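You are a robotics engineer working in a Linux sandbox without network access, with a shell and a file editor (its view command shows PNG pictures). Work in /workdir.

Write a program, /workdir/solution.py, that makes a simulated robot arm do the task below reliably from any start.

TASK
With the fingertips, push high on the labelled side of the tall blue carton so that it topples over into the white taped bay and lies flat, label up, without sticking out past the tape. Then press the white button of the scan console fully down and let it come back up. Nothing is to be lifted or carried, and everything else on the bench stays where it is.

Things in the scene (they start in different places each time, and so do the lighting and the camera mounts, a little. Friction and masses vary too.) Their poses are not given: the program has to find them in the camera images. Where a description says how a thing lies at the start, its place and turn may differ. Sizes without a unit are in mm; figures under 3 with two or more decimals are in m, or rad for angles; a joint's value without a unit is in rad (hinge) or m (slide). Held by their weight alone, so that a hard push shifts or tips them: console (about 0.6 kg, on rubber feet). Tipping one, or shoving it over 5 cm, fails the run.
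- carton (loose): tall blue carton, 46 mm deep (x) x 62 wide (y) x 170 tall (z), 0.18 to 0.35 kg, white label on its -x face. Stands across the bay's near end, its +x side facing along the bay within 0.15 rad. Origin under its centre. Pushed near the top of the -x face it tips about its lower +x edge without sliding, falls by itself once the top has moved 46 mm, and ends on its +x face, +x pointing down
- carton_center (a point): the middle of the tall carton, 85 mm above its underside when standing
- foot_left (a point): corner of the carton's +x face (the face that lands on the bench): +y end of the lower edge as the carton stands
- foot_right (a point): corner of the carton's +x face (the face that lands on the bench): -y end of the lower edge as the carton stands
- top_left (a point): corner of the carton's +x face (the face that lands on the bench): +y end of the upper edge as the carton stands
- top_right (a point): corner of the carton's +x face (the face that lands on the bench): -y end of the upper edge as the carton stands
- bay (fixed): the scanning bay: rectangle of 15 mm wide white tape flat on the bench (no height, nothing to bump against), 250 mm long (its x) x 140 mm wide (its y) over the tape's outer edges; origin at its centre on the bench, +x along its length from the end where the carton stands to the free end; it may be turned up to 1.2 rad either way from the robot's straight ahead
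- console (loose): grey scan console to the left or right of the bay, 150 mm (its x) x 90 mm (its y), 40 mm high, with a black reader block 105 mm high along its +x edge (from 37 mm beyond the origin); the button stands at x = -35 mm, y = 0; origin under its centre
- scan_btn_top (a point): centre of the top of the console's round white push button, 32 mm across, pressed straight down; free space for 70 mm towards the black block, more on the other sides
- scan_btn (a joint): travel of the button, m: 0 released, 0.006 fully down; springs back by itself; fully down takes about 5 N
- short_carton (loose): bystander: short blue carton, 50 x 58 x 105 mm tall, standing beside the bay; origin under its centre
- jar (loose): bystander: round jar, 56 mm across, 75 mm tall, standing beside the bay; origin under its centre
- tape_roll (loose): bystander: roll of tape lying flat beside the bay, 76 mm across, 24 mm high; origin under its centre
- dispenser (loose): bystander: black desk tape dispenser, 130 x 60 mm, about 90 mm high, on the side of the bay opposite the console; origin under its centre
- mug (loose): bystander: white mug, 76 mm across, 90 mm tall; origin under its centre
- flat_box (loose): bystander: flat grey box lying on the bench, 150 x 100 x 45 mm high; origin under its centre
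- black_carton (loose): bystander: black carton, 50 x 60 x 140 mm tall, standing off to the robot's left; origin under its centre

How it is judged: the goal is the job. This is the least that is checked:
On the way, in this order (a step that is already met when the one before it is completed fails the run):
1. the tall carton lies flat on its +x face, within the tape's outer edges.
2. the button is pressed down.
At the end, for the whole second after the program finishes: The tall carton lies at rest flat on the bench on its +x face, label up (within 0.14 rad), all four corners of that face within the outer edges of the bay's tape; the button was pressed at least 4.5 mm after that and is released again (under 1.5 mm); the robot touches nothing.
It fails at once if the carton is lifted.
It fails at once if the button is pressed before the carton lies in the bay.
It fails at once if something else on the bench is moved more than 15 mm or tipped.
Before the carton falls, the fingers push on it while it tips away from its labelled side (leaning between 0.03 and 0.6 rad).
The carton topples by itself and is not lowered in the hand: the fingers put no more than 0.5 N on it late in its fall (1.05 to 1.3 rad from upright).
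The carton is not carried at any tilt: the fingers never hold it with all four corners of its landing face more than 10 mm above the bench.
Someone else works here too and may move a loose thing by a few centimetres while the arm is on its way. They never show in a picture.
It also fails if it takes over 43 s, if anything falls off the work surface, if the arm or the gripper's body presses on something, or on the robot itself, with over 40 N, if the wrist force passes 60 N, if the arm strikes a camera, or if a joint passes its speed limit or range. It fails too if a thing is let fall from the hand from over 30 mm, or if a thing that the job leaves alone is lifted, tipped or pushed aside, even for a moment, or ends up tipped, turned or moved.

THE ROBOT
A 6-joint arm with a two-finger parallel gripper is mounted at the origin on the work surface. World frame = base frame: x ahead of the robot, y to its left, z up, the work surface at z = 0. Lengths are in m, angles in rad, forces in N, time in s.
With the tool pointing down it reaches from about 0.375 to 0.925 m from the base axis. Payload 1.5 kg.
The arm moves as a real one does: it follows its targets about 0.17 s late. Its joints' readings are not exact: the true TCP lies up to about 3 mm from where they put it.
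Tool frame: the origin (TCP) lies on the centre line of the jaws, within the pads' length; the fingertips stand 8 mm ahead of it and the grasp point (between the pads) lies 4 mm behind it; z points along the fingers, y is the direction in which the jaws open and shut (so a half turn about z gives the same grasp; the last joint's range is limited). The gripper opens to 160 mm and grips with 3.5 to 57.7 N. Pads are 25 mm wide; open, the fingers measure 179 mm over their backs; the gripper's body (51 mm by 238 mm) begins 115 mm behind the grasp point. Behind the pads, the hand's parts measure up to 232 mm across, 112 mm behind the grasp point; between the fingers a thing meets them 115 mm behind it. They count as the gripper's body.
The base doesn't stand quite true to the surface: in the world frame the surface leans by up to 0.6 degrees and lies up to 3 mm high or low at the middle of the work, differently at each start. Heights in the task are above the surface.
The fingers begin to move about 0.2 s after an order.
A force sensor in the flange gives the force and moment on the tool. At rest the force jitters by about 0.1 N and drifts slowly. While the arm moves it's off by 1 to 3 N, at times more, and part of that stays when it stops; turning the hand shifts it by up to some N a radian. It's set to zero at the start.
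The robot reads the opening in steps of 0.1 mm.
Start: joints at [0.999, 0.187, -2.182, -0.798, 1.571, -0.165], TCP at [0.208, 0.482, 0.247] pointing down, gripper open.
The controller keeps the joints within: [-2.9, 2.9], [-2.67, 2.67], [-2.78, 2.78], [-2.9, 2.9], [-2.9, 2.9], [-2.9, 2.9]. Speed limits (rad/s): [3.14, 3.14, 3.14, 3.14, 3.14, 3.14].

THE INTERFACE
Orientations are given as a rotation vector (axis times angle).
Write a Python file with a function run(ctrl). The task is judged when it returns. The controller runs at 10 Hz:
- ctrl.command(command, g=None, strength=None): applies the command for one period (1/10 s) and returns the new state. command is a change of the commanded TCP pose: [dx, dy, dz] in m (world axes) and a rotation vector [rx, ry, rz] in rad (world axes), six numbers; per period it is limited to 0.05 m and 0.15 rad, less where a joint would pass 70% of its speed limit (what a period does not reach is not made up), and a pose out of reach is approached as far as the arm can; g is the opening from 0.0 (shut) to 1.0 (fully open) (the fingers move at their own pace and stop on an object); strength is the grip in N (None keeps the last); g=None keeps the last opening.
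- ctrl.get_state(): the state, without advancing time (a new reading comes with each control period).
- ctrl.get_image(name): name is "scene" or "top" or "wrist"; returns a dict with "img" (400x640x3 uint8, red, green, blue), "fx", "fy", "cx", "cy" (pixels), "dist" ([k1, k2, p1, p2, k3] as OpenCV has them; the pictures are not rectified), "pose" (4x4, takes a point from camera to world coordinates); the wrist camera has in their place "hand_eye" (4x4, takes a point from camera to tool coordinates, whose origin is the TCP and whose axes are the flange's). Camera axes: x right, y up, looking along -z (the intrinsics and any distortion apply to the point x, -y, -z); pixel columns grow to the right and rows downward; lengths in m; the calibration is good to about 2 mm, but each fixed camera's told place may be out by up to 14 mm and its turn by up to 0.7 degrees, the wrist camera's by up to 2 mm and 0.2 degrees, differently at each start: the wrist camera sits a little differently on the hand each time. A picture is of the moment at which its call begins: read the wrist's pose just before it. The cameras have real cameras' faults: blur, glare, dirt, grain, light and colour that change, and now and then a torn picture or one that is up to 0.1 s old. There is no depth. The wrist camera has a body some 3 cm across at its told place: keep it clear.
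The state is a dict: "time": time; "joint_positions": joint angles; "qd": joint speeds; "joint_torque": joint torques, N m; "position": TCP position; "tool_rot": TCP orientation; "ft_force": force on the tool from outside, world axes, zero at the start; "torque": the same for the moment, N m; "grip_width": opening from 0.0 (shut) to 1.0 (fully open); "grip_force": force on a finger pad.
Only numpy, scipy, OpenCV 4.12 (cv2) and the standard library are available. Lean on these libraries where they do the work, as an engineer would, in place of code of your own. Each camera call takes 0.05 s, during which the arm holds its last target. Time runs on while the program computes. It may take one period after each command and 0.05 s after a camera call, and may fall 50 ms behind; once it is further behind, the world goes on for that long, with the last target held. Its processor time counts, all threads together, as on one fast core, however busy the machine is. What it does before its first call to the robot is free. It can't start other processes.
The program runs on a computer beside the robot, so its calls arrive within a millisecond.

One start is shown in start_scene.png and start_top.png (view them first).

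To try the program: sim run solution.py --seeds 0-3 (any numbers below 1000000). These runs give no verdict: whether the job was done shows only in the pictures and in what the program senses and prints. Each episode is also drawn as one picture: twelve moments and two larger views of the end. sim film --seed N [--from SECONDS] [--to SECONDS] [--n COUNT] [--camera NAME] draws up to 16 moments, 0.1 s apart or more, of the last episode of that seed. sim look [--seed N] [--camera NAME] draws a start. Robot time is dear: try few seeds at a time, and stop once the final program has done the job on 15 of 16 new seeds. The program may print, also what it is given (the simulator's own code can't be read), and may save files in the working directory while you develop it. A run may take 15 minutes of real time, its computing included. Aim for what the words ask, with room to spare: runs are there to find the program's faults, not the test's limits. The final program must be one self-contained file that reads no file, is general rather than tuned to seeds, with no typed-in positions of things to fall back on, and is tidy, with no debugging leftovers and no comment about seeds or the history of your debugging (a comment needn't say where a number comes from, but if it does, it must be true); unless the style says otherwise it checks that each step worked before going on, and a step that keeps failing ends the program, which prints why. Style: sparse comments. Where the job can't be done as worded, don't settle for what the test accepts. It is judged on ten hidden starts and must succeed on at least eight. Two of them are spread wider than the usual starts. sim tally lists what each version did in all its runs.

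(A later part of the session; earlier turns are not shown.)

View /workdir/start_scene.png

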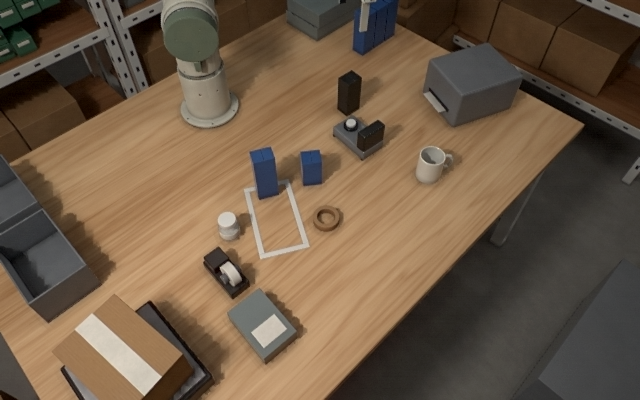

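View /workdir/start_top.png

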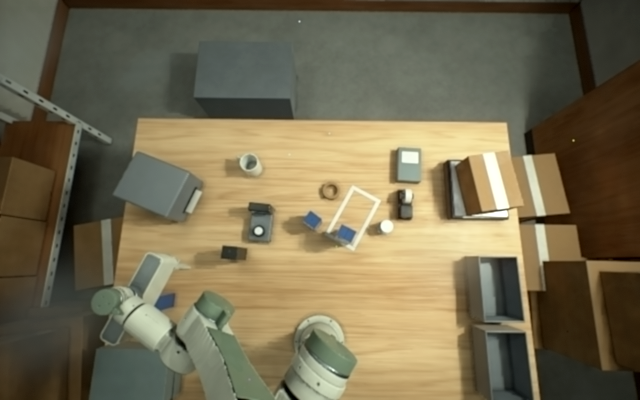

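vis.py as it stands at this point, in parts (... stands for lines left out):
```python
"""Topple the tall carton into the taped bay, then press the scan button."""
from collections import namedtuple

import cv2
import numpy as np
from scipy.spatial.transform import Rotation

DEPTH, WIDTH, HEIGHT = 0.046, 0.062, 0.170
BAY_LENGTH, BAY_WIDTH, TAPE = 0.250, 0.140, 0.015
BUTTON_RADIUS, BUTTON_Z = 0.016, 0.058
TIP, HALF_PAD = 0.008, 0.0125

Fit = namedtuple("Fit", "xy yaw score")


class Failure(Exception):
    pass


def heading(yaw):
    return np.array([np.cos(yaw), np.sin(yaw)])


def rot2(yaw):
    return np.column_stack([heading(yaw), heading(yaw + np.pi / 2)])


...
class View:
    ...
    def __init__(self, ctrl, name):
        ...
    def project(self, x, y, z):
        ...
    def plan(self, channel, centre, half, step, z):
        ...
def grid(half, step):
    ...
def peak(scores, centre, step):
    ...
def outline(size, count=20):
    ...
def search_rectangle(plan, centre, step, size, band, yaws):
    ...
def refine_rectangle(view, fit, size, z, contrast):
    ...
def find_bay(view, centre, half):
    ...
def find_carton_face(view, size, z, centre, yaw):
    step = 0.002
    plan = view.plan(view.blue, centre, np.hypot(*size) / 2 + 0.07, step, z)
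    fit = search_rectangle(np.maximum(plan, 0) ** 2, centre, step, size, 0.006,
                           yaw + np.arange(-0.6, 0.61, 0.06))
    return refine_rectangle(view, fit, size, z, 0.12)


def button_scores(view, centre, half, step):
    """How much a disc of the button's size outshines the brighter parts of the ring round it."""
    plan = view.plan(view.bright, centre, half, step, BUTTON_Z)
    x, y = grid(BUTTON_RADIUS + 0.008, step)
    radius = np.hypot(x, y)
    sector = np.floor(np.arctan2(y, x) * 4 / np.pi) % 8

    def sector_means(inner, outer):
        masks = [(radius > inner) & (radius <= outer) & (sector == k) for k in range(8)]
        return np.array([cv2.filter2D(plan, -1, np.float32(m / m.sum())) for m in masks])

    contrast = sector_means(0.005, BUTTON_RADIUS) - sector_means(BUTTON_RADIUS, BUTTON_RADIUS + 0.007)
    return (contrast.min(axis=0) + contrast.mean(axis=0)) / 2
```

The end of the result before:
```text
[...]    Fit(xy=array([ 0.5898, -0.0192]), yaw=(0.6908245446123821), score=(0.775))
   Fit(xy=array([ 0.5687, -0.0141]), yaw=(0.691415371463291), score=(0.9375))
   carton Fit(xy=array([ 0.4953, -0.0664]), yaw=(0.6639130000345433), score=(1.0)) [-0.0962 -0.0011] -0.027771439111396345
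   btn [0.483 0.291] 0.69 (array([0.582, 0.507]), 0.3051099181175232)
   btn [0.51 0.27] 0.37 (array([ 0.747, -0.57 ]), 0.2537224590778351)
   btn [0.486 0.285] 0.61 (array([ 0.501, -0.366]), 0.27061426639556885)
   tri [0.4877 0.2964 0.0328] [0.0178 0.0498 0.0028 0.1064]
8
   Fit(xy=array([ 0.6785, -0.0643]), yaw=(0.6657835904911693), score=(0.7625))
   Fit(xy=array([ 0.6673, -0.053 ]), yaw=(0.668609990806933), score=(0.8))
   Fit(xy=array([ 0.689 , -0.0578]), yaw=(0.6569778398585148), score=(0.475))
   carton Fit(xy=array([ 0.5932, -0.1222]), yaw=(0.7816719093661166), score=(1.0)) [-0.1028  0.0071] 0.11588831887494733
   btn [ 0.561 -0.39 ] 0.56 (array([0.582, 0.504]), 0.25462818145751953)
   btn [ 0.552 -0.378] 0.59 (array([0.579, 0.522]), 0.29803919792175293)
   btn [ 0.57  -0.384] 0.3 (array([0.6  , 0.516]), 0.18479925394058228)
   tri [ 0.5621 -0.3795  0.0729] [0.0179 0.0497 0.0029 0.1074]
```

```bash
cd /workdir; cat > mot.py <<'E'


def button_candidates(wrist, fixed_views, centre):
    step, half = 0.003, (0.3, 0.62)
    scores = button_scores(wrist, centre, half, step)
    slack = cv2.getStructuringElement(cv2.MORPH_ELLIPSE, (25, 25))  # fixed cameras' pose error
    for view in fixed_views:
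        scores += cv2.dilate(button_scores(view, centre, half, step), slack)
    x, y = grid(half, step)
    candidates = []
    for _ in range(3):
        xy, _ = peak(scores, centre, step)
        candidates.append(xy)
        scores[np.hypot(x + centre[0] - xy[0], y + centre[1] - xy[1]) < 0.06] = -np.inf
    return candidates


def find_button(view, near):
    step = 0.0015
    xy, score = peak(button_scores(view, near, 0.09, step), near, step)
    print("DBG button", xy, score)
    return xy if score > 0.35 else None


def margin_in_bay(bay, xy, yaw):
    """Least distance from the corners of a lying carton to the tape's outer edges."""
    corners = np.array([[1, 1], [1, -1], [-1, 1], [-1, -1]]) * (HEIGHT / 2, WIDTH / 2)
    in_bay = (xy + corners @ rot2(yaw).T - bay.xy) @ rot2(bay.yaw)
    return float(np.min((BAY_LENGTH / 2, BAY_WIDTH / 2) - abs(in_bay)))


# ---------------------------------------------------------------- motion

class Arm:
    """Moves the downward-pointing tool. Heights are the fingertips'; yaw points to the camera."""

    def __init__(self, ctrl):
        self.ctrl = ctrl
        self.step()

    def step(self, shift=(0, 0, 0), turn=(0, 0, 0), opening=None):
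        self.state = self.ctrl.command(np.r_[shift, turn], g=opening, strength=20)
        self.tip = self.state["position"] - (0, 0, TIP)
        self.force = np.array(self.state["ft_force"])

    def settle(self):
        for n in range(10):
            self.step()
            if n >= 2 and np.abs(self.state["qd"]).max() < 0.015:
                break

    def resting_force(self):
        readings = []
        for _ in range(3):
            self.step()
            readings.append(self.force)
        return np.mean(readings, axis=0)

    def set_opening(self, opening):
        for _ in range(20):
            self.step(opening=opening)
            if abs(self.state["grip_width"] - opening) < 0.02:
                return
        raise Failure("the fingers did not reach their opening")

    def move(self, xy, z, yaw, speed=0.3, opening=None, guard=None):
        """Straight move. With a guard (N), stops and returns False on meeting something below."""
        goal = Rotation.from_euler("xz", [np.pi, yaw])
        baseline = self.force[2]
        for attempt in range(4):
            shift = np.r_[xy, z] - self.tip
            turn = (goal * Rotation.from_rotvec(self.state["tool_rot"]).inv()).as_rotvec()
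            distance, angle = np.linalg.norm(shift), np.linalg.norm(turn)
            if attempt and distance < 0.003 and angle < 0.02:
                return True
            if attempt == 3:
                raise Failure(f"the arm cannot reach {np.round(np.r_[xy, z], 3)}")
            u = np.linspace(0, 1, 3 + int(10 * max(distance / speed, angle / 0.9)))
            for share in np.diff(u * u * (3 - 2 * u)):
                self.step(shift * share, turn * share, opening)
                if guard and self.force[2] - baseline > guard:
                    self.step((0, 0, 0.03))
                    self.settle()
                    return False
            self.settle()

    def look(self):
        return View(self.ctrl, "wrist")

    def look_from_above(self, xy, z, yaw, opening=None):
        self.move(xy - CAMERA_AHEAD * heading(yaw), z, yaw, opening=opening)
        return self.look()


# ---------------------------------------------------------------- task

def locate_bay(arm, fixed_views):
    guesses = sorted((find_bay(view, REACH_CENTRE, REACH_HALF) for view in fixed_views),
                     key=lambda fit: -fit.score)
    for guess in guesses + guesses[:1]:
        view = arm.look_from_above(carton_end(guess), SURVEY_Z, guess.yaw, PUSH_OPENING)
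        bay = find_bay(view, guess.xy, (0.1, 0.1))
        print("DBG bay", guess, bay)
        if bay.score > 0.55:
            return bay, view
    raise Failure("the taped bay was not found")


def carton_end(bay):
    return bay.xy - (BAY_LENGTH / 2 - TAPE) * heading(bay.yaw)


def locate_standing(view, near, bay):
    carton = find_carton_face(view, (DEPTH, WIDTH), HEIGHT, near, bay.yaw)
    print("DBG carton", carton, rot2(-bay.yaw) @ (carton.xy - bay.xy), carton.yaw - bay.yaw, margin_in_bay(bay, landing_place(carton), carton.yaw))
    return carton if carton.score > 0.7 else None


def landing_place(carton):
    return carton.xy + (DEPTH + HEIGHT) / 2 * heading(carton.yaw)


def get_behind_carton(arm, bay, view):
    """Come down behind the carton in stages, looking at each in case it has been moved."""
    near = carton_end(bay)
    for _ in range(4):
        carton = locate_standing(view, near, bay)
        if carton:
            view = arm.look_from_above(carton.xy, HOVER_Z, carton.yaw, PUSH_OPENING)
            carton = locate_standing(view, carton.xy, bay)
        if carton:
            near = carton.xy
            behind = near - CAMERA_AHEAD * heading(carton.yaw)
            if arm.move(behind, PUSH_Z, carton.yaw, speed=0.08, guard=6):
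                carton = locate_standing(arm.look(), near, bay)
                if carton and np.linalg.norm(carton.xy - near) < 0.005:
                    return carton
        arm.move(arm.tip[:2], max(arm.tip[2], HOVER_Z), arm_yaw(arm))
        view = arm.look_from_above(near, HOVER_Z + 0.04, bay.yaw)
    raise Failure("could not line up behind the standing carton")


def arm_yaw(arm):
    ahead = Rotation.from_rotvec(arm.state["tool_rot"]).apply([1, 0, 0])
    return np.arctan2(ahead[1], ahead[0])


def push_over(arm, carton):
    ahead = heading(carton.yaw)
    end = carton.xy + (PUSH_STROKE - DEPTH / 2 - HALF_PAD) * ahead
    shift = np.r_[end - arm.tip[:2], 0]
    count = int(np.linalg.norm(shift) / 0.004)
    for _ in range(count):
        arm.step(shift / count)
    arm.settle()
    arm.move(end - 0.01 * ahead, HOVER_Z, carton.yaw)


def topple(arm, bay, view):
    for _ in range(2):
        carton = get_behind_carton(arm, bay, view)
        push_over(arm, carton)
        view = arm.look_from_above(bay.xy, SURVEY_Z, carton.yaw)
        lying = find_carton_face(view, (HEIGHT, WIDTH), DEPTH, landing_place(carton), carton.yaw)
        print("DBG lying", lying, rot2(-carton.yaw) @ (lying.xy - landing_place(carton)), lying.yaw - carton.yaw, find_bay(view, bay.xy, (0.02, 0.02)))
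        if lying.score > 0.7:
            margin = margin_in_bay(bay, lying.xy, lying.yaw)
            print(f"carton lies in the bay, {1000 * margin:.0f} mm inside the tape's outer edge")
            return
    raise Failure("the carton did not fall flat into the bay")


def locate_button(arm, bay, fixed_views):
    view = arm.look_from_above(bay.xy, SURVEY_Z, 0, PEEK_OPENING)
    for guess in button_candidates(view, fixed_views, REACH_CENTRE):
        button = find_button(arm.look_from_above(guess, 0.17, 0), guess)
        if button is not None:
            return button
    raise Failure("the scan button was not found")


def press(arm, button):
    arm.move(button, BUTTON_Z + 0.025, 0, speed=0.15, guard=8)
    button = find_button(arm.look(), button)
    arm.move(button, BUTTON_Z + 0.018, 0, opening=0)
    arm.set_opening(0)
    arm.look()
    baseline = arm.resting_force()[2]
    touched = False
    while arm.tip[2] > BUTTON_Z - 0.022:
        load = arm.force[2] - baseline
        print("DBG press %.4f %.1f" % (arm.tip[2], load))
        if load > 9:
            break
        touched = touched or load > 1.5
        arm.step((0, 0, -0.0005 if touched else -0.0015))
    for _ in range(4):
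        arm.step()
        print("DBG hold %.4f %.1f" % (arm.tip[2], arm.force[2] - baseline))
    arm.move(button, 0.17, 0, speed=0.15)
    arm.look()


def run(ctrl):
    try:
        fixed_views = [View(ctrl, name) for name in ("scene", "top")]
        arm = Arm(ctrl)
        arm.move(arm.tip[:2], SURVEY_Z, arm_yaw(arm), opening=PUSH_OPENING)
        bay, view = locate_bay(arm, fixed_views)
        topple(arm, bay, view)
        press(arm, locate_button(arm, bay, fixed_views))
    except Failure as failure:
        print(f"stopped: {failure}")
E
python3 - <<'E'
s=open('vis.py').read()
s=s.replace('''TIP, HALF_PAD = 0.008, 0.0125
''','''TIP, HALF_PAD, CAMERA_AHEAD = 0.008, 0.0125, 0.071
REACH_CENTRE, REACH_HALF = np.array([0.6, 0.0]), (0.3, 0.4)
SURVEY_Z, HOVER_Z, PUSH_Z = 0.30, 0.20, 0.148
PUSH_STROKE = 0.060
PUSH_OPENING, PEEK_OPENING = 0.12, 0.35
''')
open('solution.py','w').write(s+open('mot.py').read())
E
cat > wrap.py <<'E'

_run = run
def run(ctrl):
    import pickle, time
    np.set_printoptions(precision=4, suppress=True, legacy='1.25')
    log = {'s': [], 'im': []}
    class C:
        def command(s, *a, **k):
            r = ctrl.command(*a, **k); log['s'].append(r); return r
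        def get_state(s): return ctrl.get_state()
        def get_image(s, n):
            st = ctrl.get_state(); r = ctrl.get_image(n); log['im'].append((n, st, r)); return r
    try: _run(C())
    finally:
        f = 'data/r_%d.pkl' % (time.time() * 1000 % 1e9); print(f, ctrl.get_state()['time'])
        pickle.dump(log, open(f, 'wb'))
E
cat solution.py wrap.py > dev.py; sim run dev.py --seeds 1-4
```

```text
seed 1: ran (21.95 s, 0.1 s of it while the program computed)
  peaks (forces smoothed over 0.04 s; joint_speed as a share of its limit): {'wrist_N': 21.5, 'joint_speed': 0.42}
  printed:
    DBG bay Fit(xy=array([0.5986, 0.1058]), yaw=1.0785498066583081, score=0.7625) Fit(xy=array([0.5923, 0.1072]), yaw=1.0767035350368543, score=0.825)
    DBG carton Fit(xy=array([0.5389, 0.0024]), yaw=1.054856243689487, score=1.0) [-0.1176 -0.0027] -0.021847291347367293 0.029671938755677765
    DBG carton Fit(xy=array([0.5389, 0.0027]), yaw=1.0565887925448638, score=1.0) [-0.1173 -0.0025] -0.020114742491990523 0.030022257713295322
    DBG carton Fit(xy=array([0.5384, 0.0027]), yaw=1.0592530306903025, score=1.0) [-0.1176 -0.0021] -0.01745050434655182 0.02988272308051755
    DBG lying Fit(xy=array([0.593, 0.097]), yaw=1.0511438120510483, score=1.0) [ 0.001  -0.0015] -0.008109218639254179 Fit(xy=array([0.592 , 0.1069]), yaw=1.0749917473214425, score=1.0)
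    carton lies in the bay, 31 mm inside the tape's outer edge
    DBG button [0.4905 0.4065] 0.9550157785415649
    DBG button [0.489  0.4065] 0.8466728925704956
    DBG press 0.0752 0.1
    DBG press 0.0753 -0.0
    DBG press 0.0747 -0.1
    DBG press 0.0731 -0.2
    DBG press 0.0714 -0.2
    DBG press 0.0700 -0.2
    DBG press 0.0685 0.2
    DBG press 0.0670 -0.4
    DBG press 0.0655 0.1
    DBG press 0.0641 0.0
    DBG press 0.0627 2.2
    DBG press 0.0613 2.7
    DBG press 0.0603 3.6
    DBG press 0.0597 3.7
    DBG press 0.0592 4.0
    DBG press 0.0587 4.6
    DBG press 0.0581 4.6
    DBG press 0.0576 6.9
    DBG press 0.0575 11.9
    DBG hold 0.0575 16.2
    DBG hold 0.0574 17.4
    DBG hold 0.0574 17.7
    DBG hold 0.0574 17.8
    data/r_188743325.pkl 20.65
seed 2: ran (22.55 s, 0.1 s of it while the program computed)
  peaks (forces smoothed over 0.04 s; joint_speed as a share of its limit): {'wrist_N': 20.87, 'joint_speed': 0.41}
  printed:
    DBG bay Fit(xy=array([0.5328, 0.0007]), yaw=-0.978156714194261, score=0.8) Fit(xy=array([ 0.5373, -0.0126]), yaw=-0.9796904348833768, score=0.8875)
    DBG carton Fit(xy=array([0.4793, 0.0769]), yaw=-1.089732128141116, score=1.0) [-0.1066  0.0018] -0.11004169325773927 0.01976270304437372
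    DBG carton Fit(xy=array([0.4803, 0.0773]), yaw=-1.0980410142741366, score=1.0) [-0.1064  0.0028] -0.11835057939075977 0.01923922163323693
    DBG carton Fit(xy=array([0.4804, 0.0777]), yaw=-1.0910079690510888, score=0.9625) [-0.1067  0.0031] -0.11131753416771195 0.020873523643312533
    DBG lying Fit(xy=array([ 0.5303, -0.0227]), yaw=-1.1003686775466754, score=1.0) [ 0.0041 -0.0022] -0.009360708495586678 Fit(xy=array([ 0.5375, -0.0122]), yaw=-0.9787979241900109, score=1.0)
    carton lies in the bay, 17 mm inside the tape's outer edge
    DBG button [0.4275 0.354 ] 0.7871533632278442
    DBG button [0.4275 0.354 ] 0.5583009719848633
    DBG press 0.0755 -0.2
    DBG press 0.0754 0.3
    DBG press 0.0747 0.4
    DBG press 0.0731 0.4
    DBG press 0.0716 0.4
    DBG press 0.0701 0.8
    DBG press 0.0686 0.8
    DBG press 0.0672 0.4
    DBG press 0.0657 0.2
    DBG press 0.0643 1.9
    DBG press 0.0629 3.4
    DBG press 0.0620 3.8
    DBG press 0.0614 3.9
    DBG press 0.0608 4.1
    DBG press 0.0603 4.5
    DBG press 0.0598 4.9
    DBG press 0.0593 5.3
    DBG press 0.0591 11.8
    DBG hold 0.0590 16.3
    DBG hold 0.0590 18.0
    DBG hold 0.0590 18.1
    DBG hold 0.0590 18.4
    data/r_188742816.pkl 21.25
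seed 3: ran (22.56 s, 0.11 s of it while the program computed)
  peaks (forces smoothed over 0.04 s; joint_speed as a share of its limit): {'wrist_N': 20.46, 'joint_speed': 0.41}
  printed:
    DBG bay Fit(xy=array([ 0.5646, -0.1161]), yaw=0.20736089610417613, score=0.825) Fit(xy=array([ 0.5625, -0.1096]), yaw=0.19907799832828862, score=0.8125)
    DBG carton Fit(xy=array([ 0.4357, -0.1367]), yaw=0.08683140839784628, score=1.0) [-0.1297 -0.0015] -0.11224658993044234 0.014713050087533458
    DBG carton Fit(xy=array([ 0.4357, -0.1369]), yaw=0.09773998603459086, score=1.0) [-0.1297 -0.0017] -0.10133801229369777 0.015065819439502887
    DBG carton Fit(xy=array([ 0.4357, -0.1364]), yaw=0.1049078188018362, score=1.0) [-0.1296 -0.0012] -0.09417017952645243 0.015429315845997202
    DBG lying Fit(xy=array([ 0.5459, -0.1256]), yaw=0.10395511721710964, score=0.95) [ 0.0027 -0.0007] -0.0009527015847265591 Fit(xy=array([ 0.5621, -0.1094]), yaw=0.19702139475589842, score=0.975)
    carton lies in the bay, 18 mm inside the tape's outer edge
    DBG button [ 0.4905 -0.432 ] 1.4107377529144287
    DBG button [ 0.492 -0.432] 1.2344516515731812
    DBG press 0.0753 0.1
    DBG press 0.0753 -0.1
    DBG press 0.0747 0.3
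    DBG press 0.0731 0.4
    DBG press 0.0716 0.5
    DBG press 0.0701 0.2
    DBG press 0.0687 0.1
    DBG press 0.0672 0.3
    DBG press 0.0656 -0.3
    DBG press 0.0641 0.3
    DBG press 0.0626 0.4
    DBG press 0.0610 0.3
    DBG press 0.0596 1.6
    DBG press 0.0583 2.2
    DBG press 0.0573 2.8
    DBG press 0.0567 3.5
    DBG press 0.0562 3.8
    DBG press 0.0557 4.1
    DBG press 0.0552 4.3
    DBG press 0.0547 4.4
    DBG press 0.0542 4.5
    DBG press 0.0537 7.0
    DBG press 0.0536 11.7
    DBG hold 0.0535 15.3
    DBG hold 0.0535 16.8
    DBG hold 0.0535 17.0
    DBG hold 0.0534 17.0
    data/r_188742238.pkl 21.2583
seed 4: ran (23.15 s, 0.1 s of it while the program computed)
  peaks (forces smoothed over 0.04 s; joint_speed as a share of its limit): {'wrist_N': 22.97, 'joint_speed': 0.4}
  printed:
    DBG bay Fit(xy=array([0.5287, 0.1199]), yaw=-0.9977138079248152, score=0.825) Fit(xy=array([0.5517, 0.1135]), yaw=-1.003230233115856, score=0.8875)
    DBG carton Fit(xy=array([0.493 , 0.2035]), yaw=-1.0967667685529008, score=1.0) [-0.1075 -0.0011] -0.09353653543704477 0.01997868855548031
    DBG carton Fit(xy=array([0.4928, 0.203 ]), yaw=-1.0986871583268663, score=1.0) [-0.1071 -0.0016] -0.09545692521101024 0.019180896737350794
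    DBG carton Fit(xy=array([0.4929, 0.2031]), yaw=-1.0902481248594635, score=1.0) [-0.1071 -0.0014] -0.08701789174360752 0.020933028232729307
    DBG lying Fit(xy=array([0.5417, 0.108 ]), yaw=-1.1022345133835305, score=1.0) [-0.0012 -0.0007] -0.011986388524066971 Fit(xy=array([0.5512, 0.1138]), yaw=-1.0033402477104751, score=1.0)
    carton lies in the bay, 19 mm inside the tape's outer edge
    DBG button [ 0.4095 -0.2355] 1.1707103252410889
    DBG button [ 0.408  -0.2355] 0.983148455619812
    DBG press 0.0757 -0.1
    DBG press 0.0756 0.3
    DBG press 0.0749 0.2
    DBG press 0.0734 0.0
    DBG press 0.0719 0.2
    DBG press 0.0704 0.1
    DBG press 0.0689 0.5
    DBG press 0.0675 1.9
    DBG press 0.0661 2.2
    DBG press 0.0652 2.8
    DBG press 0.0646 3.1
    DBG press 0.0641 3.7
    DBG press 0.0636 4.0
    DBG press 0.0630 4.3
    DBG press 0.0625 4.3
    DBG press 0.0620 4.8
    DBG press 0.0615 7.0
    DBG press 0.0614 13.3
    DBG hold 0.0613 18.0
    DBG hold 0.0613 20.4
    DBG hold 0.0613 20.5
    DBG hold 0.0613 20.7
    data/r_188743257.pkl 21.85
seed 1 drawn, picture: /workdir/pics/film_14_1.png
seed 2 drawn, picture: /workdir/pics/film_14_2.png
seed 3 drawn, picture: /workdir/pics/film_14_3.png
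seed 4 drawn, picture: /workdir/pics/film_14_4.png
4 run
```

View /workdir/pics/film_14_4.png

```bash
cd /workdir; cat > show.py <<'E'
import cv2,numpy as np,pickle,sys
np.set_printoptions(precision=4,suppress=True)
d=pickle.load(open(sys.argv[1],'rb'))
im=[]
for n,s,r in d['im'][::3]:
    if n!='wrist':continue
    a=r['img'][:300,:,::-1].astype(float); a=np.uint8(np.clip(a*110/np.median(a[...,1]),0,255)).copy()
    cv2.putText(a,'%.1f'%s['time'],(5,20),0,.7,(0,0,255),2); im.append(a)
if len(im)%2: im.append(im[0]*0)
cv2.imwrite('m.png',np.vstack([np.hstack(im[i:i+2]) for i in range(0,len(im),2)]))
if len(sys.argv)>2:
  for s in d['s']:
    if s['position'][2]<.16 and s['time']<12: print(round(s['time'],1),s['position'],s['ft_force'].round(1))
E
python3 show.py data/r_188742816.pkl 1; sim film --seed 4 --from 7.5 --to 10.5 --n 16 --camera scene
```

View /workdir/m.png

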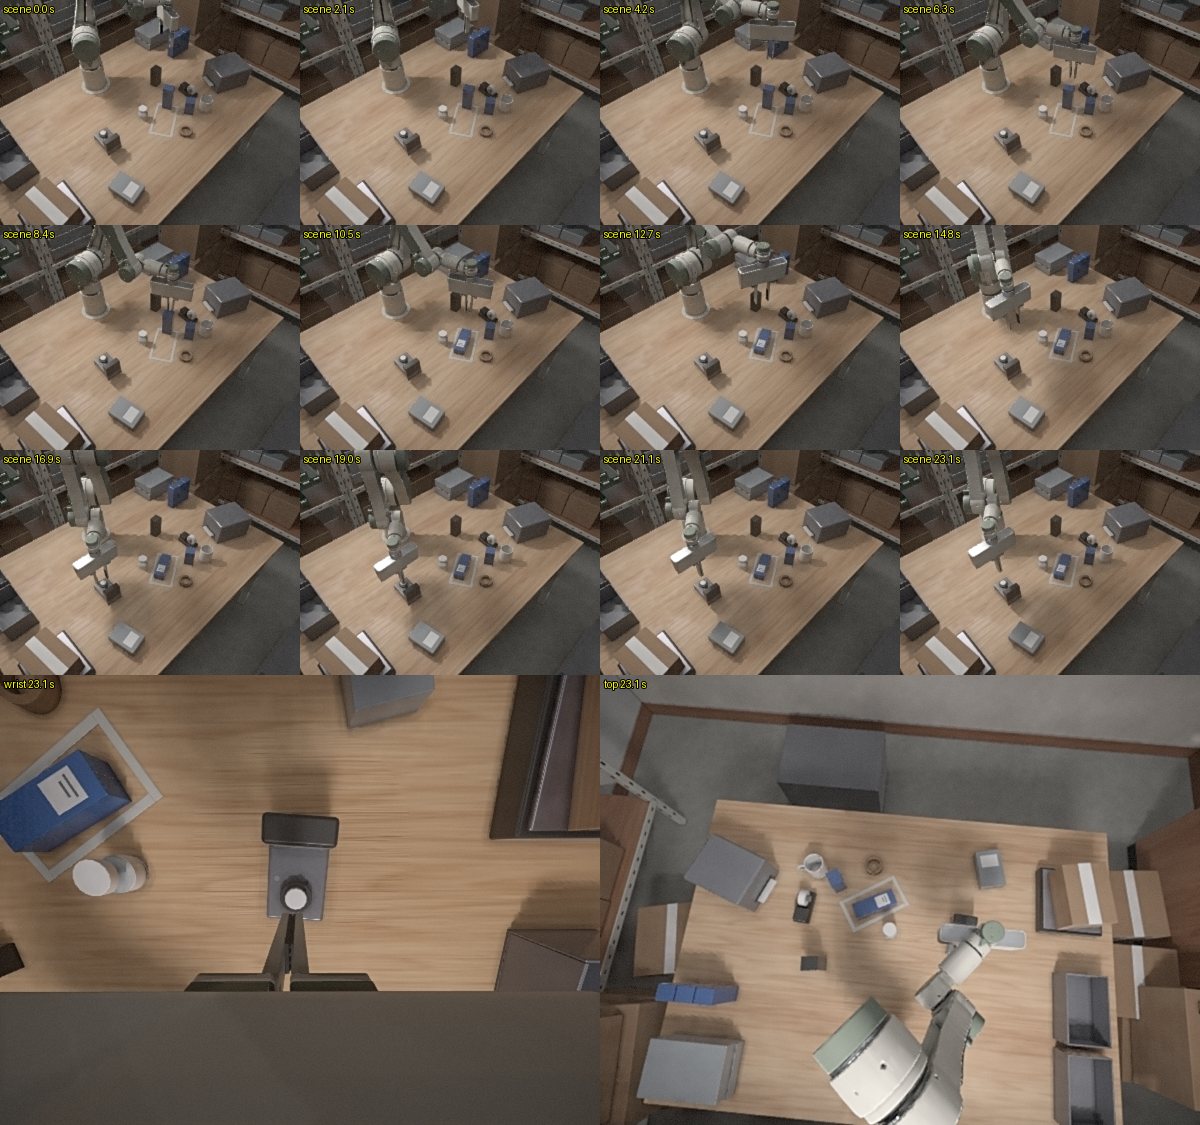

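```text
6.3 [0.447  0.1396 0.1562] [-1.8 -0.4 -0.5]
6.4 [0.4475 0.1398 0.1553] [-2.7 -0.3 -0. ]
6.5 [0.4479 0.14   0.1556] [-2.8 -0.4 -0.1]
6.6 [0.4478 0.1402 0.1556] [-3.  -0.5 -0. ]
6.8 [0.4475 0.1403 0.1552] [-2.3 -0.3  0.3]
7.0 [0.4478 0.1389 0.1549] [-2.5  0.3  0.2]
7.0 [0.4495 0.1356 0.1549] [-2.7  0.3  0.1]
7.2 [0.4518 0.1318 0.155 ] [-2.   0.3  0.5]
7.2 [0.4538 0.128  0.1549] [-3.  -0.   0.1]
7.3 [0.4557 0.1242 0.1549] [-3.1  0.6 -0.2]
7.5 [0.4576 0.1206 0.1549] [-2.5 -0.1 -0.1]
7.5 [0.4595 0.1169 0.1549] [-2.5 -0.1  0.3]
7.7 [0.4615 0.1132 0.1549] [-2.8 -0.2 -0.1]
7.8 [0.4634 0.1095 0.1549] [-2.6  0.2 -0.5]
7.8 [0.4652 0.1061 0.1549] [-3.5  0.2  0.4]
8.0 [0.4672 0.1024 0.155 ] [-3.3  0.4  0.7]
8.1 [0.4691 0.0986 0.155 ] [-2.7  1.   0.9]
8.2 [0.471  0.0949 0.1549] [-2.6  0.   0.7]
8.2 [0.4729 0.0912 0.1549] [-2.8  0.7  0.4]
8.3 [0.4748 0.0875 0.1549] [-2.6  0.6  0.5]
8.4 [0.4767 0.0838 0.1549] [-1.9 -0.2 -0. ]
8.6 [0.4786 0.0802 0.1549] [-2.4  0.3 -0.2]
8.7 [0.4805 0.0765 0.1549] [-2.3 -0.1  0.1]
8.8 [0.4824 0.0728 0.1549] [-2.1  0.1 -0.6]
8.8 [0.4844 0.0692 0.1549] [-2.8  0.2  0.3]
8.9 [0.4863 0.0655 0.1549] [-2.9  0.3 -0.5]
9.1 [0.4882 0.0619 0.1549] [-2.5 -0.2  0.2]
9.2 [0.4901 0.0583 0.1549] [-2.  -1.  -0.4]
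9.2 [0.491  0.0567 0.1549] [-2.3 -0.  -0.3]
9.3 [0.491  0.0563 0.1549] [-2.4  0.2 -0.1]
9.4 [0.4904 0.0563 0.1547] [-1.8  0.2 -0.7]
picture: /workdir/pics/part_0_4.png
```

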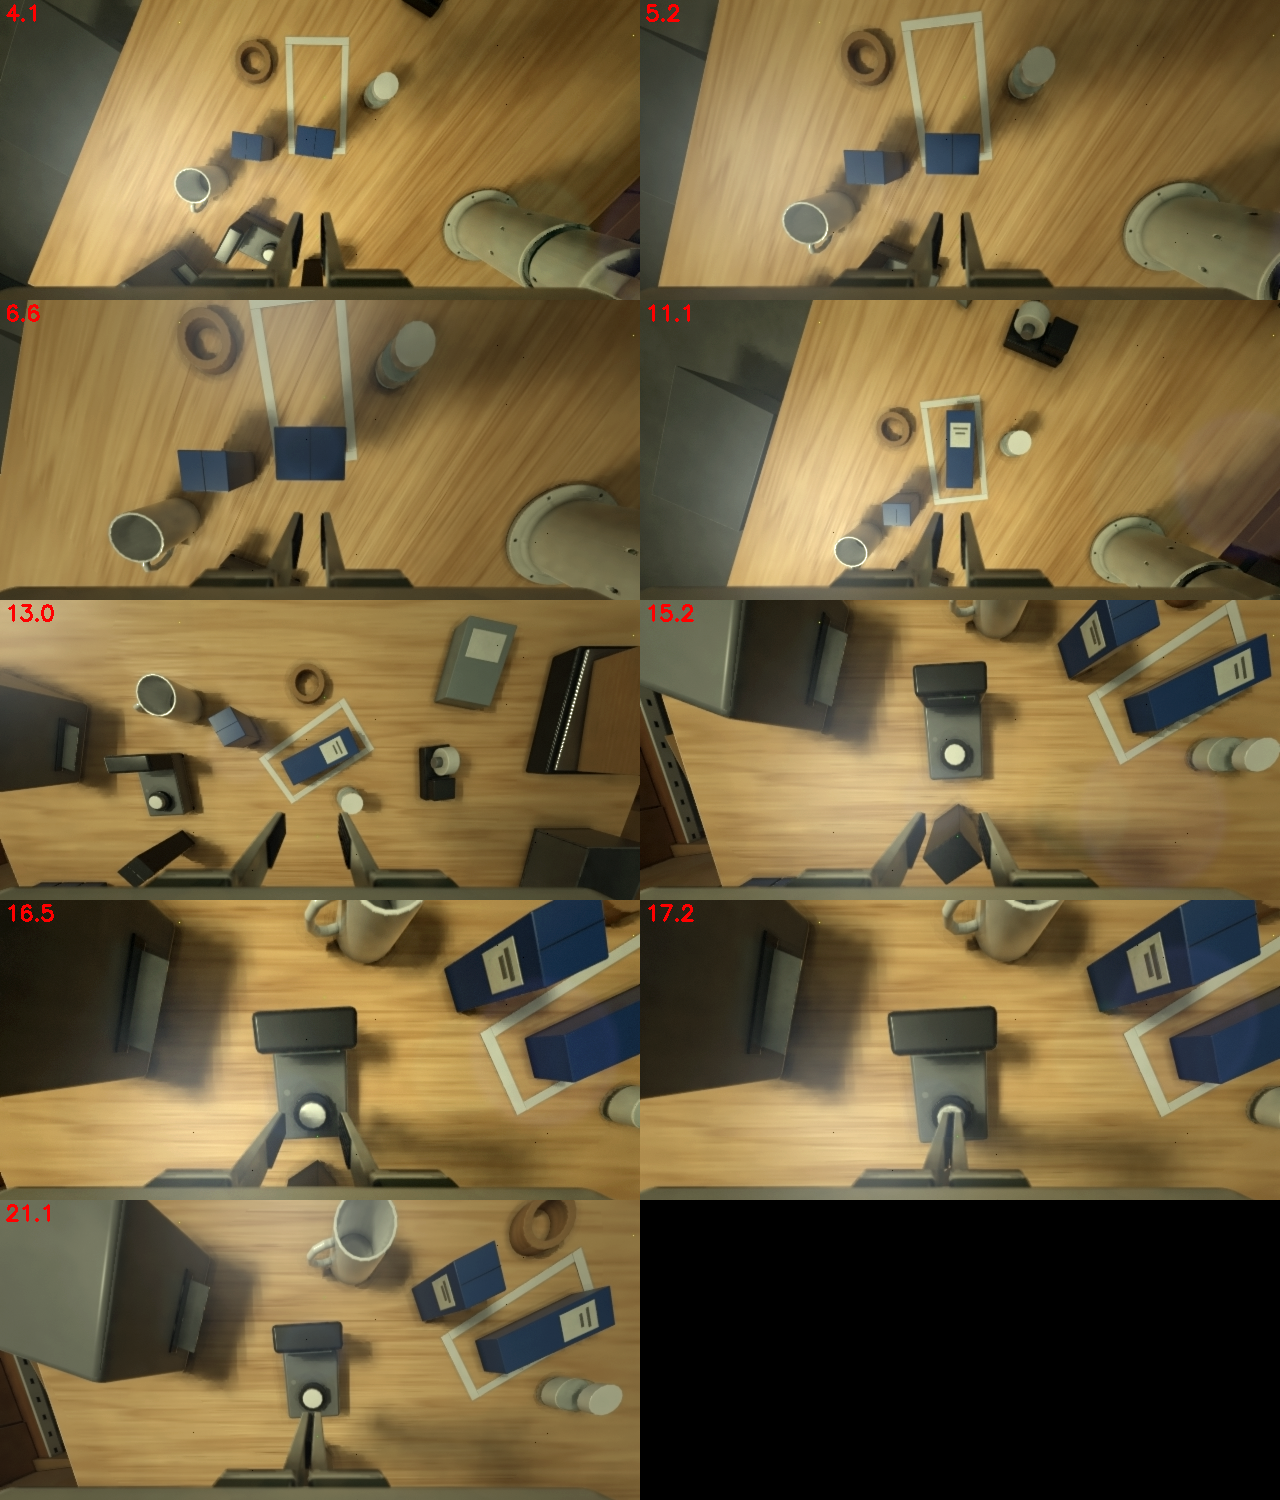

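View /workdir/pics/part_0_4.png

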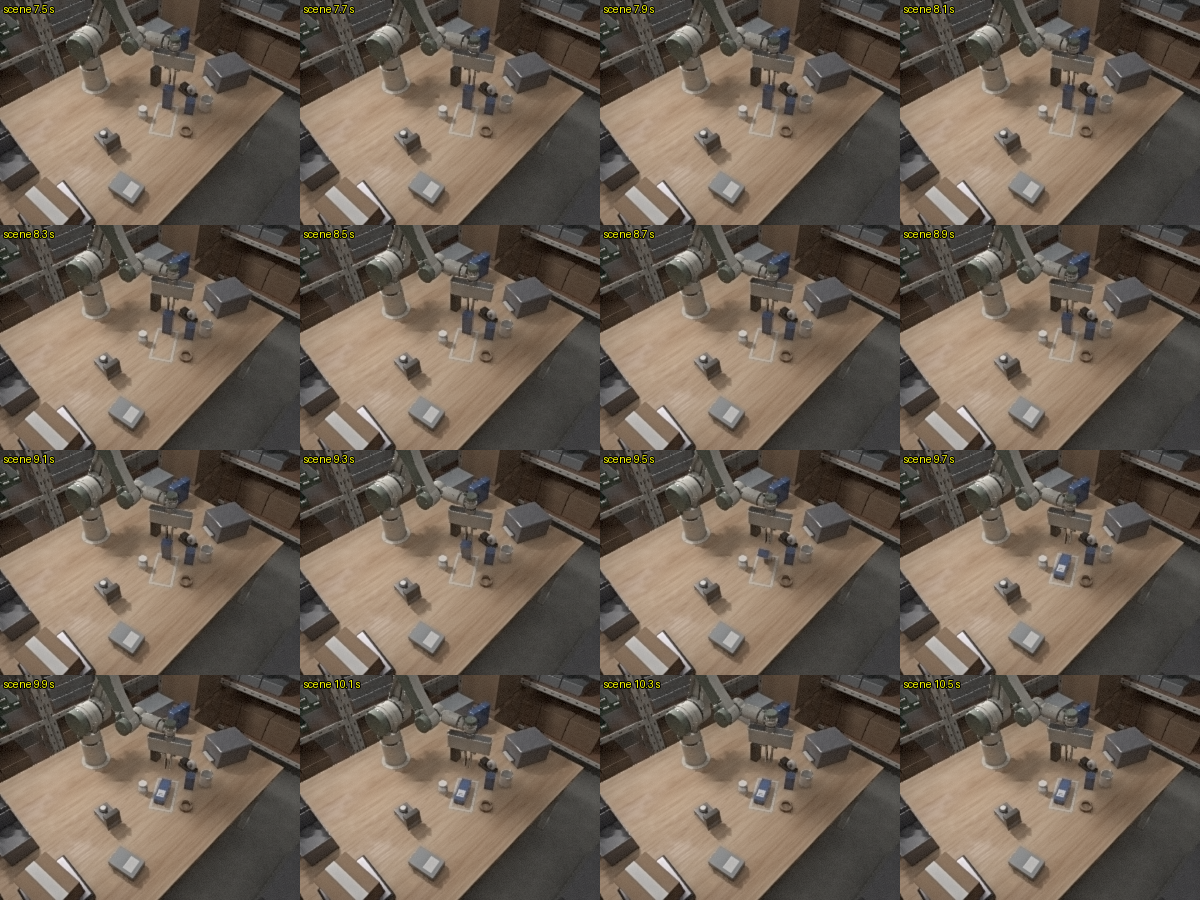

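```bash
cd /workdir; python3 - <<'E'
s=open('solution.py').read()
head=s[:s.index('# ---------------------------------------------------------------- motion')]
a=head.index('DEPTH, WIDTH'); b=head.index('Fit = named')
head=head[:a]+'''DEPTH, WIDTH, HEIGHT = 0.046, 0.062, 0.170
BAY_LENGTH, BAY_WIDTH, TAPE = 0.250, 0.140, 0.015
BUTTON_RADIUS, BUTTON_Z = 0.016, 0.064

TIP, HALF_PAD, FULL_OPENING, CAMERA_AHEAD = 0.008, 0.0125, 0.160, 0.071
REACH_CENTRE = np.array([0.6, 0.0])

SURVEY_Z, HOVER_Z, PUSH_Z = 0.30, 0.20, 0.148
PUSH_STROKE = 0.060
PUSH_OPENING, PEEK_OPENING, STRADDLE_OPENING = 0.12, 0.4, 0.6
PRESS_FORCE = 8.5
DEADLINE = 40.0

'''+head[b:]
head=head.replace('''def find_button(view, near):
    step = 0.0015
    xy, score = peak(button_scores(view, near, 0.09, step), near, step)
    print("DBG button", xy, score)
    return xy if score > 0.35 else None
''','''def find_button(view, near, contrast):
    step = 0.0015
    xy, score = peak(button_scores(view, near, 0.09, step), near, step)
    return xy if score > contrast else None
''')
head=head.replace('''def button_scores(''','''def find_standing(view, near, yaw):
    carton = find_carton_face(view, (DEPTH, WIDTH), HEIGHT, near, yaw)
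    return carton if carton.score > 0.7 else None


def find_lying_label_up(view, near, yaw):
    carton = find_carton_face(view, (HEIGHT, WIDTH), DEPTH, near, yaw)
    label, plain = (np.median(view.plan(view.blue, carton.xy + along * heading(carton.yaw), 0.012, 0.002, DEPTH))
                    for along in (0.03, -0.045))
    return carton if carton.score > 0.6 and plain - label > 0.1 else None


def button_scores(''',1)
tail='''# ---------------------------------------------------------------- motion

class Arm:
    """Moves the downward-pointing tool. Heights are the fingertips'; yaw points to the camera."""

    def __init__(self, ctrl):
        self.ctrl = ctrl
        self.step()

    def step(self, shift=(0, 0, 0), turn=(0, 0, 0), opening=None):
        self.state = self.ctrl.command(np.r_[shift, turn], g=opening, strength=20)
        self.tip = self.state["position"] - (0, 0, TIP)
        self.rotation = Rotation.from_rotvec(self.state["tool_rot"])
        self.lift_force = self.state["ft_force"][2]
        if self.state["time"] > DEADLINE:
            raise Failure("out of time")

    def settle(self):
        for n in range(10):
            self.step()
            if n >= 2 and np.abs(self.state["qd"]).max() < 0.015:
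                break

    def resting_force(self):
        readings = []
        for _ in range(4):
            self.step()
            readings.append(self.lift_force)
        return np.mean(readings)

    def set_opening(self, opening):
        for _ in range(20):
            self.step(opening=opening)
            if abs(self.state["grip_width"] - opening) < 0.02:
                return
        raise Failure("the fingers did not reach their opening")

    def move(self, xy, z, yaw, speed=0.3, opening=None, guard=np.inf):
        """Straight move; backs off and returns False if the upward force grows past guard."""
        goal = Rotation.from_euler("xz", [np.pi, yaw])
        baseline = self.lift_force
        for _ in range(3):
            shift = np.r_[xy, z] - self.tip
            turn = (goal * self.rotation.inv()).as_rotvec()
            seconds = max(np.linalg.norm(shift) / speed, np.linalg.norm(turn) / 0.9)
            u = np.linspace(0, 1, 3 + int(10 * seconds))
            for share in np.diff(u * u * (3 - 2 * u)):
                self.step(shift * share, turn * share, opening)
                if self.lift_force - baseline > guard:
                    self.step((0, 0, 0.03))
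                    self.settle()
                    return False
            self.settle()
            if np.linalg.norm(np.r_[xy, z] - self.tip) < 0.003 and (goal * self.rotation.inv()).magnitude() < 0.02:
                return True
        raise Failure(f"the arm cannot reach {np.round(np.r_[xy, z], 3)}")

    def move_vertically(self, z, **options):
        ahead = self.rotation.apply([1, 0, 0])
        return self.move(self.tip[:2], z, np.arctan2(ahead[1], ahead[0]), **options)

    def descend(self, xy, z, yaw):
        if np.linalg.norm(xy - self.tip[:2]) > 0.004:
            self.move(xy, self.tip[2], yaw)
        return self.move(xy, z, yaw, speed=0.08, guard=6)

    def look(self):
        return View(self.ctrl, "wrist")

    def look_from_above(self, xy, z, yaw, opening=None):
        self.move(xy - CAMERA_AHEAD * heading(yaw), z, yaw, opening=opening)
        return self.look()


# ---------------------------------------------------------------- task

def carton_end(bay):
    return bay.xy - (BAY_LENGTH / 2 - TAPE) * heading(bay.yaw)


def locate_bay(arm, fixed_views):
    half = (0.3, 0.4)
    guess = max((find_bay(view, REACH_CENTRE, half) for view in fixed_views), key=lambda fit: fit.score)
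    for _ in range(3):
        if guess.score > 0.5:
            view = arm.look_from_above(carton_end(guess), SURVEY_Z, guess.yaw)
            bay = find_bay(view, guess.xy, (0.1, 0.1))
            if bay.score > 0.55:
                return bay, view
        guess = find_bay(arm.look_from_above(REACH_CENTRE, SURVEY_Z, 0), REACH_CENTRE, half)
    raise Failure("the taped bay was not found")


def get_behind_carton(arm, bay, view):
    """Come down behind the carton in stages, looking at each in case it has been moved."""
    near = carton_end(bay)
    for _ in range(4):
        carton = find_standing(view, near, bay.yaw)
        if carton:
            near = carton.xy
            carton = find_standing(arm.look_from_above(near, HOVER_Z, carton.yaw), near, bay.yaw)
        if carton:
            near = carton.xy
            if arm.descend(near - CAMERA_AHEAD * heading(carton.yaw), PUSH_Z, carton.yaw):
                carton = find_standing(arm.look(), near, bay.yaw)
                if carton and np.linalg.norm(carton.xy - near) < 0.005:
                    return carton
            arm.move_vertically(HOVER_Z)
        print("the carton is not where expected; looking again")
        view = arm.look_from_above(near, HOVER_Z + 0.04, bay.yaw)
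    raise Failure("could not line up behind the standing carton")


def push_over(arm, carton):
    end = carton.xy + (PUSH_STROKE - DEPTH / 2 - HALF_PAD) * heading(carton.yaw)
    shift = np.r_[end - arm.tip[:2], 0]
    count = int(np.linalg.norm(shift) / 0.004)
    for _ in range(count):
        arm.step(shift / count)
    arm.settle()
    arm.move_vertically(HOVER_Z)


def inspect_lying(arm, bay, near, yaw):
    for z in (SURVEY_Z, HOVER_Z + 0.02):
        carton = find_lying_label_up(arm.look_from_above(near, z, bay.yaw), near, yaw)
        if carton:
            return carton
    return None


def topple(arm, bay, view):
    for _ in range(2):
        carton = get_behind_carton(arm, bay, view)
        push_over(arm, carton)
        landing = carton.xy + (DEPTH + HEIGHT) / 2 * heading(carton.yaw)
        lying = inspect_lying(arm, bay, landing, carton.yaw)
        if lying:
            return lying
        print("the carton is not lying label up; looking again")
        view = arm.look_from_above(carton.xy, SURVEY_Z, bay.yaw)
    raise Failure("the carton did not fall flat with its label up")


def nudge(arm, bay, carton):
    """Slide the lying carton towards the bay's middle by pushing on its side or its end."""
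    along, across = (bay.xy - carton.xy) @ rot2(carton.yaw)
    gap = 0.006
    if abs(across) > abs(along):
        direction = np.sign(across) * heading(carton.yaw + np.pi / 2)
        opening, standoff = STRADDLE_OPENING, (WIDTH - STRADDLE_OPENING * FULL_OPENING) / 2
    else:
        direction = np.sign(along) * heading(carton.yaw)
        opening, standoff = PUSH_OPENING, HEIGHT / 2 + HALF_PAD
    start = carton.xy - (standoff + gap) * direction
    shift = max(abs(along), abs(across)) * direction
    arm.move(start, PUSH_Z, carton.yaw, opening=opening)
    if not arm.descend(start, 0.032, carton.yaw):
        raise Failure("no room to nudge the carton into the bay")
    arm.move(start + shift + gap * direction, 0.032, carton.yaw, speed=0.05)
    arm.move(start + shift, 0.032, carton.yaw)
    arm.move_vertically(PUSH_Z)
    return carton.xy + shift


def ensure_in_bay(arm, bay, carton):
    for nudges_left in (2, 1, 0):
        margin = margin_in_bay(bay, carton)
        if margin > 0.002:
            print(f"the carton lies label up, {1000 * margin:.0f} mm inside the tape's outer edge")
            return
        if not nudges_left:
            raise Failure("the carton still sticks out past the tape")
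        print("the carton reaches past the tape; nudging it in")
        carton = inspect_lying(arm, bay, nudge(arm, bay, carton), carton.yaw)
        if not carton:
            raise Failure("lost sight of the carton after nudging it")


def locate_button(arm, bay, fixed_views):
    view = arm.look_from_above(bay.xy, SURVEY_Z, 0, PEEK_OPENING)
    for guess in button_candidates(view, fixed_views, REACH_CENTRE):
        arm.move(guess, HOVER_Z, 0)
        button = find_button(arm.look(), guess, 0.3)
        if button is not None:
            return button
    raise Failure("the scan button was not found")


def press_down(arm):
    """Press to the hard stop and let go; returns the sprung travel felt before the stop."""
    baseline = arm.resting_force()
    contact_z, travel = None, 0.0
    while arm.tip[2] > BUTTON_Z - 0.02:
        load = arm.lift_force - baseline
        if load < 1.2:
            contact_z = None
        elif contact_z is None:
            contact_z = arm.tip[2]
        if load > PRESS_FORCE:
            travel = contact_z - arm.tip[2]
            break
        arm.step((0, 0, -0.001 if contact_z is None else -0.0004))
    arm.settle()
    for _ in range(6):
        arm.step((0, 0, 0.002))
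    return travel


def press_button(arm, button):
    for _ in range(4):
        travel = 0.0
        if arm.descend(button, BUTTON_Z + 0.018, 0):
            seen = find_button(arm.look(), button, 0.15)
            if seen is not None and np.linalg.norm(seen - button) < 0.006:
                arm.set_opening(0)
                travel = press_down(arm)
        arm.move_vertically(HOVER_Z)
        if travel > 0.004:
            print(f"the button went down to its stop ({1000 * travel:.1f} mm of travel felt) and was let go")
            return
        print("the button has not been pressed; looking again")
        arm.set_opening(PEEK_OPENING)
        seen = find_button(arm.look(), button, 0.3)
        if seen is not None:
            button = seen
    raise Failure("could not press the button fully down")


def run(ctrl):
    try:
        fixed_views = [View(ctrl, name) for name in ("scene", "top")]
        arm = Arm(ctrl)
        arm.move_vertically(SURVEY_Z, opening=PUSH_OPENING)
        bay, view = locate_bay(arm, fixed_views)
        ensure_in_bay(arm, bay, topple(arm, bay, view))
        press_button(arm, locate_button(arm, bay, fixed_views))
    except Failure as failure:
        print(f"stopped: {failure}")
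        rise = max(HOVER_Z - ctrl.get_state()["position"][2], 0)
        for _ in range(8):
            ctrl.command([0, 0, rise / 8, 0, 0, 0])
'''
head=head.replace('def margin_in_bay(bay, xy, yaw):','def margin_in_bay(bay, carton):').replace('in_bay = (xy + corners @ rot2(yaw).T','in_bay = (carton.xy + corners @ rot2(carton.yaw).T')
open('solution.py','w').write(head+tail)
w=open('wrap.py').read()
w='''
def _spy(name):
    f = globals()[name]
    def g(*a, **k):
        r = f(*a, **k); print('  .', name, tuple(r) if name != 'button_scores' else r.max()); return r
    globals()[name] = g
for _n in ('find_bay', 'find_carton_face', 'button_scores'): _spy(_n)
'''+w.replace("    finally:\n","    finally:\n        for n in ('scene', 'top'):\n            for _ in range(3): C().get_image(n)\n")
open('wrap.py','w').write(w)
E
cat solution.py wrap.py > dev.py; sim run dev.py --seeds 5-12 | sed -E 's/([0-9]\.[0-9]{4})[0-9]+/\1/g'
```

```text
seed 5: ran (25.36 s, 0.11 s of it while the program computed)
  peaks (forces smoothed over 0.04 s; joint_speed as a share of its limit): {'wrist_N': 19.67, 'joint_speed': 0.35}
  printed:
      . find_bay (array([0.6056, 0.024 ]), -0.5065, 0.8375)
      . find_bay (array([0.6081, 0.0314]), -0.5236, 0.3375)
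      . find_bay (array([0.6129, 0.0325]), -0.5117, 0.8125)
      . find_carton_face (array([0.5001, 0.0918]), -0.6469, 1.0)
      . find_carton_face (array([0.5  , 0.092]), -0.6350, 1.0)
      . find_carton_face (array([0.4994, 0.0921]), -0.6408, 1.0)
      . find_carton_face (array([0.5865, 0.0281]), -0.6373, 0.9875)
    the carton lies label up, 12 mm inside the tape's outer edge
      . button_scores 0.8364
      . button_scores 0.6226
      . button_scores 0.5210
      . button_scores 1.2371
      . button_scores 1.2102
    the button went down to its stop (6.0 mm of travel felt) and was let go
    data/r_188819325.pkl 24.0583
seed 6: ran (23.96 s, 0.11 s of it while the program computed)
  peaks (forces smoothed over 0.04 s; joint_speed as a share of its limit): {'wrist_N': 13.46, 'joint_speed': 0.32}
  printed:
      . find_bay (array([ 0.6882, -0.117 ]), -0.2889, 0.8375)
      . find_bay (array([ 0.6842, -0.1245]), -0.2946, 0.7875)
      . find_bay (array([ 0.6894, -0.1205]), -0.2997, 0.825)
      . find_carton_face (array([ 0.6016, -0.0914]), -0.3545, 0.9875)
      . find_carton_face (array([ 0.6015, -0.091 ]), -0.3498, 0.95)
      . find_carton_face (array([ 0.6014, -0.0906]), -0.3369, 1.0)
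      . find_carton_face (array([ 0.6994, -0.1263]), -0.3501, 1.0)
    the carton lies label up, 27 mm inside the tape's outer edge
      . button_scores 0.5947
      . button_scores 0.4477
      . button_scores 0.4815
      . button_scores 0.4840
      . button_scores 0.6542
    the button went down to its stop (5.9 mm of travel felt) and was let go
    data/r_188818644.pkl 22.6583
seed 7: ran (24.25 s, 0.1 s of it while the program computed)
  peaks (forces smoothed over 0.04 s; joint_speed as a share of its limit): {'wrist_N': 17.99, 'joint_speed': 0.38}
  printed:
      . find_bay (array([ 0.6461, -0.0464]), -0.6662, 0.8375)
      . find_bay (array([ 0.6583, -0.059 ]), -0.6530, 0.8125)
      . find_bay (array([ 0.6588, -0.0566]), -0.6540, 0.8125)
      . find_carton_face (array([0.5657, 0.0202]), -0.5715, 1.0)
      . find_carton_face (array([0.5661, 0.0203]), -0.5690, 1.0)
      . find_carton_face (array([0.566 , 0.0202]), -0.5605, 1.0)
      . find_carton_face (array([ 0.6578, -0.0388]), -0.5675, 1.0)
    the carton lies label up, 18 mm inside the tape's outer edge
      . button_scores 0.8172
      . button_scores 0.4542
      . button_scores 0.5231
      . button_scores 1.1150
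      . button_scores 1.0487
    the button went down to its stop (6.1 mm of travel felt) and was let go
    data/r_188818860.pkl 22.95
seed 8: ran (24.85 s, 0.1 s of it while the program computed)
  peaks (forces smoothed over 0.04 s; joint_speed as a share of its limit): {'wrist_N': 18.91, 'joint_speed': 0.38}
  printed:
      . find_bay (array([ 0.5897, -0.0192]), 0.6908, 0.775)
      . find_bay (array([ 0.5687, -0.0143]), 0.6892, 0.9125)
      . find_bay (array([ 0.5686, -0.0049]), 0.6890, 0.825)
      . find_carton_face (array([ 0.4951, -0.0678]), 0.6555, 1.0)
      . find_carton_face (array([ 0.4954, -0.0671]), 0.6548, 1.0)
      . find_carton_face (array([ 0.4945, -0.0668]), 0.6610, 1.0)
      . find_carton_face (array([0.5837, 0.0007]), 0.6584, 1.0)
    the carton lies label up, 24 mm inside the tape's outer edge
      . button_scores 0.6693
      . button_scores 0.3610
      . button_scores 0.6269
      . button_scores 1.0440
      . button_scores 0.9889
    the button went down to its stop (5.5 mm of travel felt) and was let go
    data/r_188819202.pkl 23.55
seed 9: ran (24.64 s, 0.09 s of it while the program computed)
  peaks (forces smoothed over 0.04 s; joint_speed as a share of its limit): {'wrist_N': 17.32, 'joint_speed': 0.35}
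  printed:
      . find_bay (array([ 0.6673, -0.053 ]), 0.6678, 0.8)
      . find_bay (array([ 0.6889, -0.0576]), 0.6583, 0.525)
      . find_bay (array([ 0.6778, -0.0636]), 0.6637, 0.8375)
      . find_carton_face (array([ 0.5933, -0.1217]), 0.7753, 1.0)
      . find_carton_face (array([ 0.5929, -0.1214]), 0.7825, 1.0)
      . find_carton_face (array([ 0.5929, -0.1213]), 0.7856, 1.0)
      . find_carton_face (array([ 0.6725, -0.044 ]), 0.7827, 1.0)
    the carton lies label up, 10 mm inside the tape's outer edge
      . button_scores 0.5193
      . button_scores 0.5889
      . button_scores 0.3023
      . button_scores 0.8567
      . button_scores 0.7432
    the button went down to its stop (5.0 mm of travel felt) and was let go
    data/r_188838414.pkl 23.3417
seed 10: ran (25.46 s, 0.11 s of it while the program computed)
  peaks (forces smoothed over 0.04 s; joint_speed as a share of its limit): {'wrist_N': 18.27, 'joint_speed': 0.4}
  printed:
      . find_bay (array([0.6084, 0.0048]), -0.8454, 0.8375)
      . find_bay (array([ 0.6   , -0.0093]), -0.8439, 0.7125)
      . find_bay (array([ 0.6052, -0.0081]), -0.8391, 0.825)
      . find_carton_face (array([0.5274, 0.0697]), -0.7537, 1.0)
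      . find_carton_face (array([0.527 , 0.0696]), -0.7480, 1.0)
      . find_carton_face (array([0.5268, 0.0698]), -0.7355, 1.0)
      . find_carton_face (array([ 0.6068, -0.0037]), -0.7484, 1.0)
    the carton lies label up, 27 mm inside the tape's outer edge
      . button_scores 0.7031
      . button_scores 0.5058
      . button_scores 0.5438
      . button_scores 1.0135
      . button_scores 1.1446
    the button went down to its stop (5.5 mm of travel felt) and was let go
    data/r_188838547.pkl 24.1583
seed 11: ran (25.87 s, 0.12 s of it while the program computed)
  peaks (forces smoothed over 0.04 s; joint_speed as a share of its limit): {'wrist_N': 19.12, 'joint_speed': 0.43}
  printed:
      . find_bay (array([ 0.6029, -0.0512]), -1.1261, 0.875)
      . find_bay (array([ 0.5991, -0.0373]), -1.1485, 0.3)
      . find_bay (array([ 0.6144, -0.0363]), -1.1291, 0.825)
      . find_carton_face (array([0.5675, 0.0793]), -1.2252, 1.0)
      . find_carton_face (array([0.5676, 0.0798]), -1.2401, 1.0)
      . find_carton_face (array([0.5674, 0.0802]), -1.2313, 1.0)
      . find_carton_face (array([ 0.6038, -0.0224]), -1.2352, 0.975)
    the carton lies label up, 20 mm inside the tape's outer edge
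      . button_scores 0.7472
      . button_scores 0.5285
      . button_scores 0.0945
      . button_scores 0.7948
      . button_scores 0.7694
    the button went down to its stop (5.7 mm of travel felt) and was let go
    data/r_188839404.pkl 24.5667
seed 12: ran (24.16 s, 0.11 s of it while the program computed)
  peaks (forces smoothed over 0.04 s; joint_speed as a share of its limit): {'wrist_N': 18.16, 'joint_speed': 0.39}
  printed:
      . find_bay (array([0.612 , 0.0856]), -0.7721, 0.8375)
      . find_bay (array([0.6005, 0.1036]), -0.7680, 0.725)
      . find_bay (array([0.6026, 0.0961]), -0.7688, 0.8125)
      . find_carton_face (array([0.5128, 0.1762]), -0.8783, 1.0)
      . find_carton_face (array([0.5124, 0.1754]), -0.8778, 1.0)
      . find_carton_face (array([0.5123, 0.1754]), -0.8779, 1.0)
      . find_carton_face (array([0.5828, 0.0948]), -0.8786, 1.0)
    the carton lies label up, 15 mm inside the tape's outer edge
      . button_scores 0.6888
      . button_scores 0.5040
      . button_scores 0.3702
      . button_scores 1.4760
      . button_scores 1.2743
    the button went down to its stop (5.4 mm of travel felt) and was let go
    data/r_188839418.pkl 22.8583
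seed 5 drawn, picture: /workdir/pics/film_22_5.png
seed 6 drawn, picture: /workdir/pics/film_22_6.png
seed 7 drawn, picture: /workdir/pics/film_22_7.png
seed 8 drawn, picture: /workdir/pics/film_22_8.png
seed 9 drawn, picture: /workdir/pics/film_22_9.png
seed 10 drawn, picture: /workdir/pics/film_22_10.png
seed 11 drawn, picture: /workdir/pics/film_22_11.png
seed 12 drawn, picture: /workdir/pics/film_22_12.png
8 run
```

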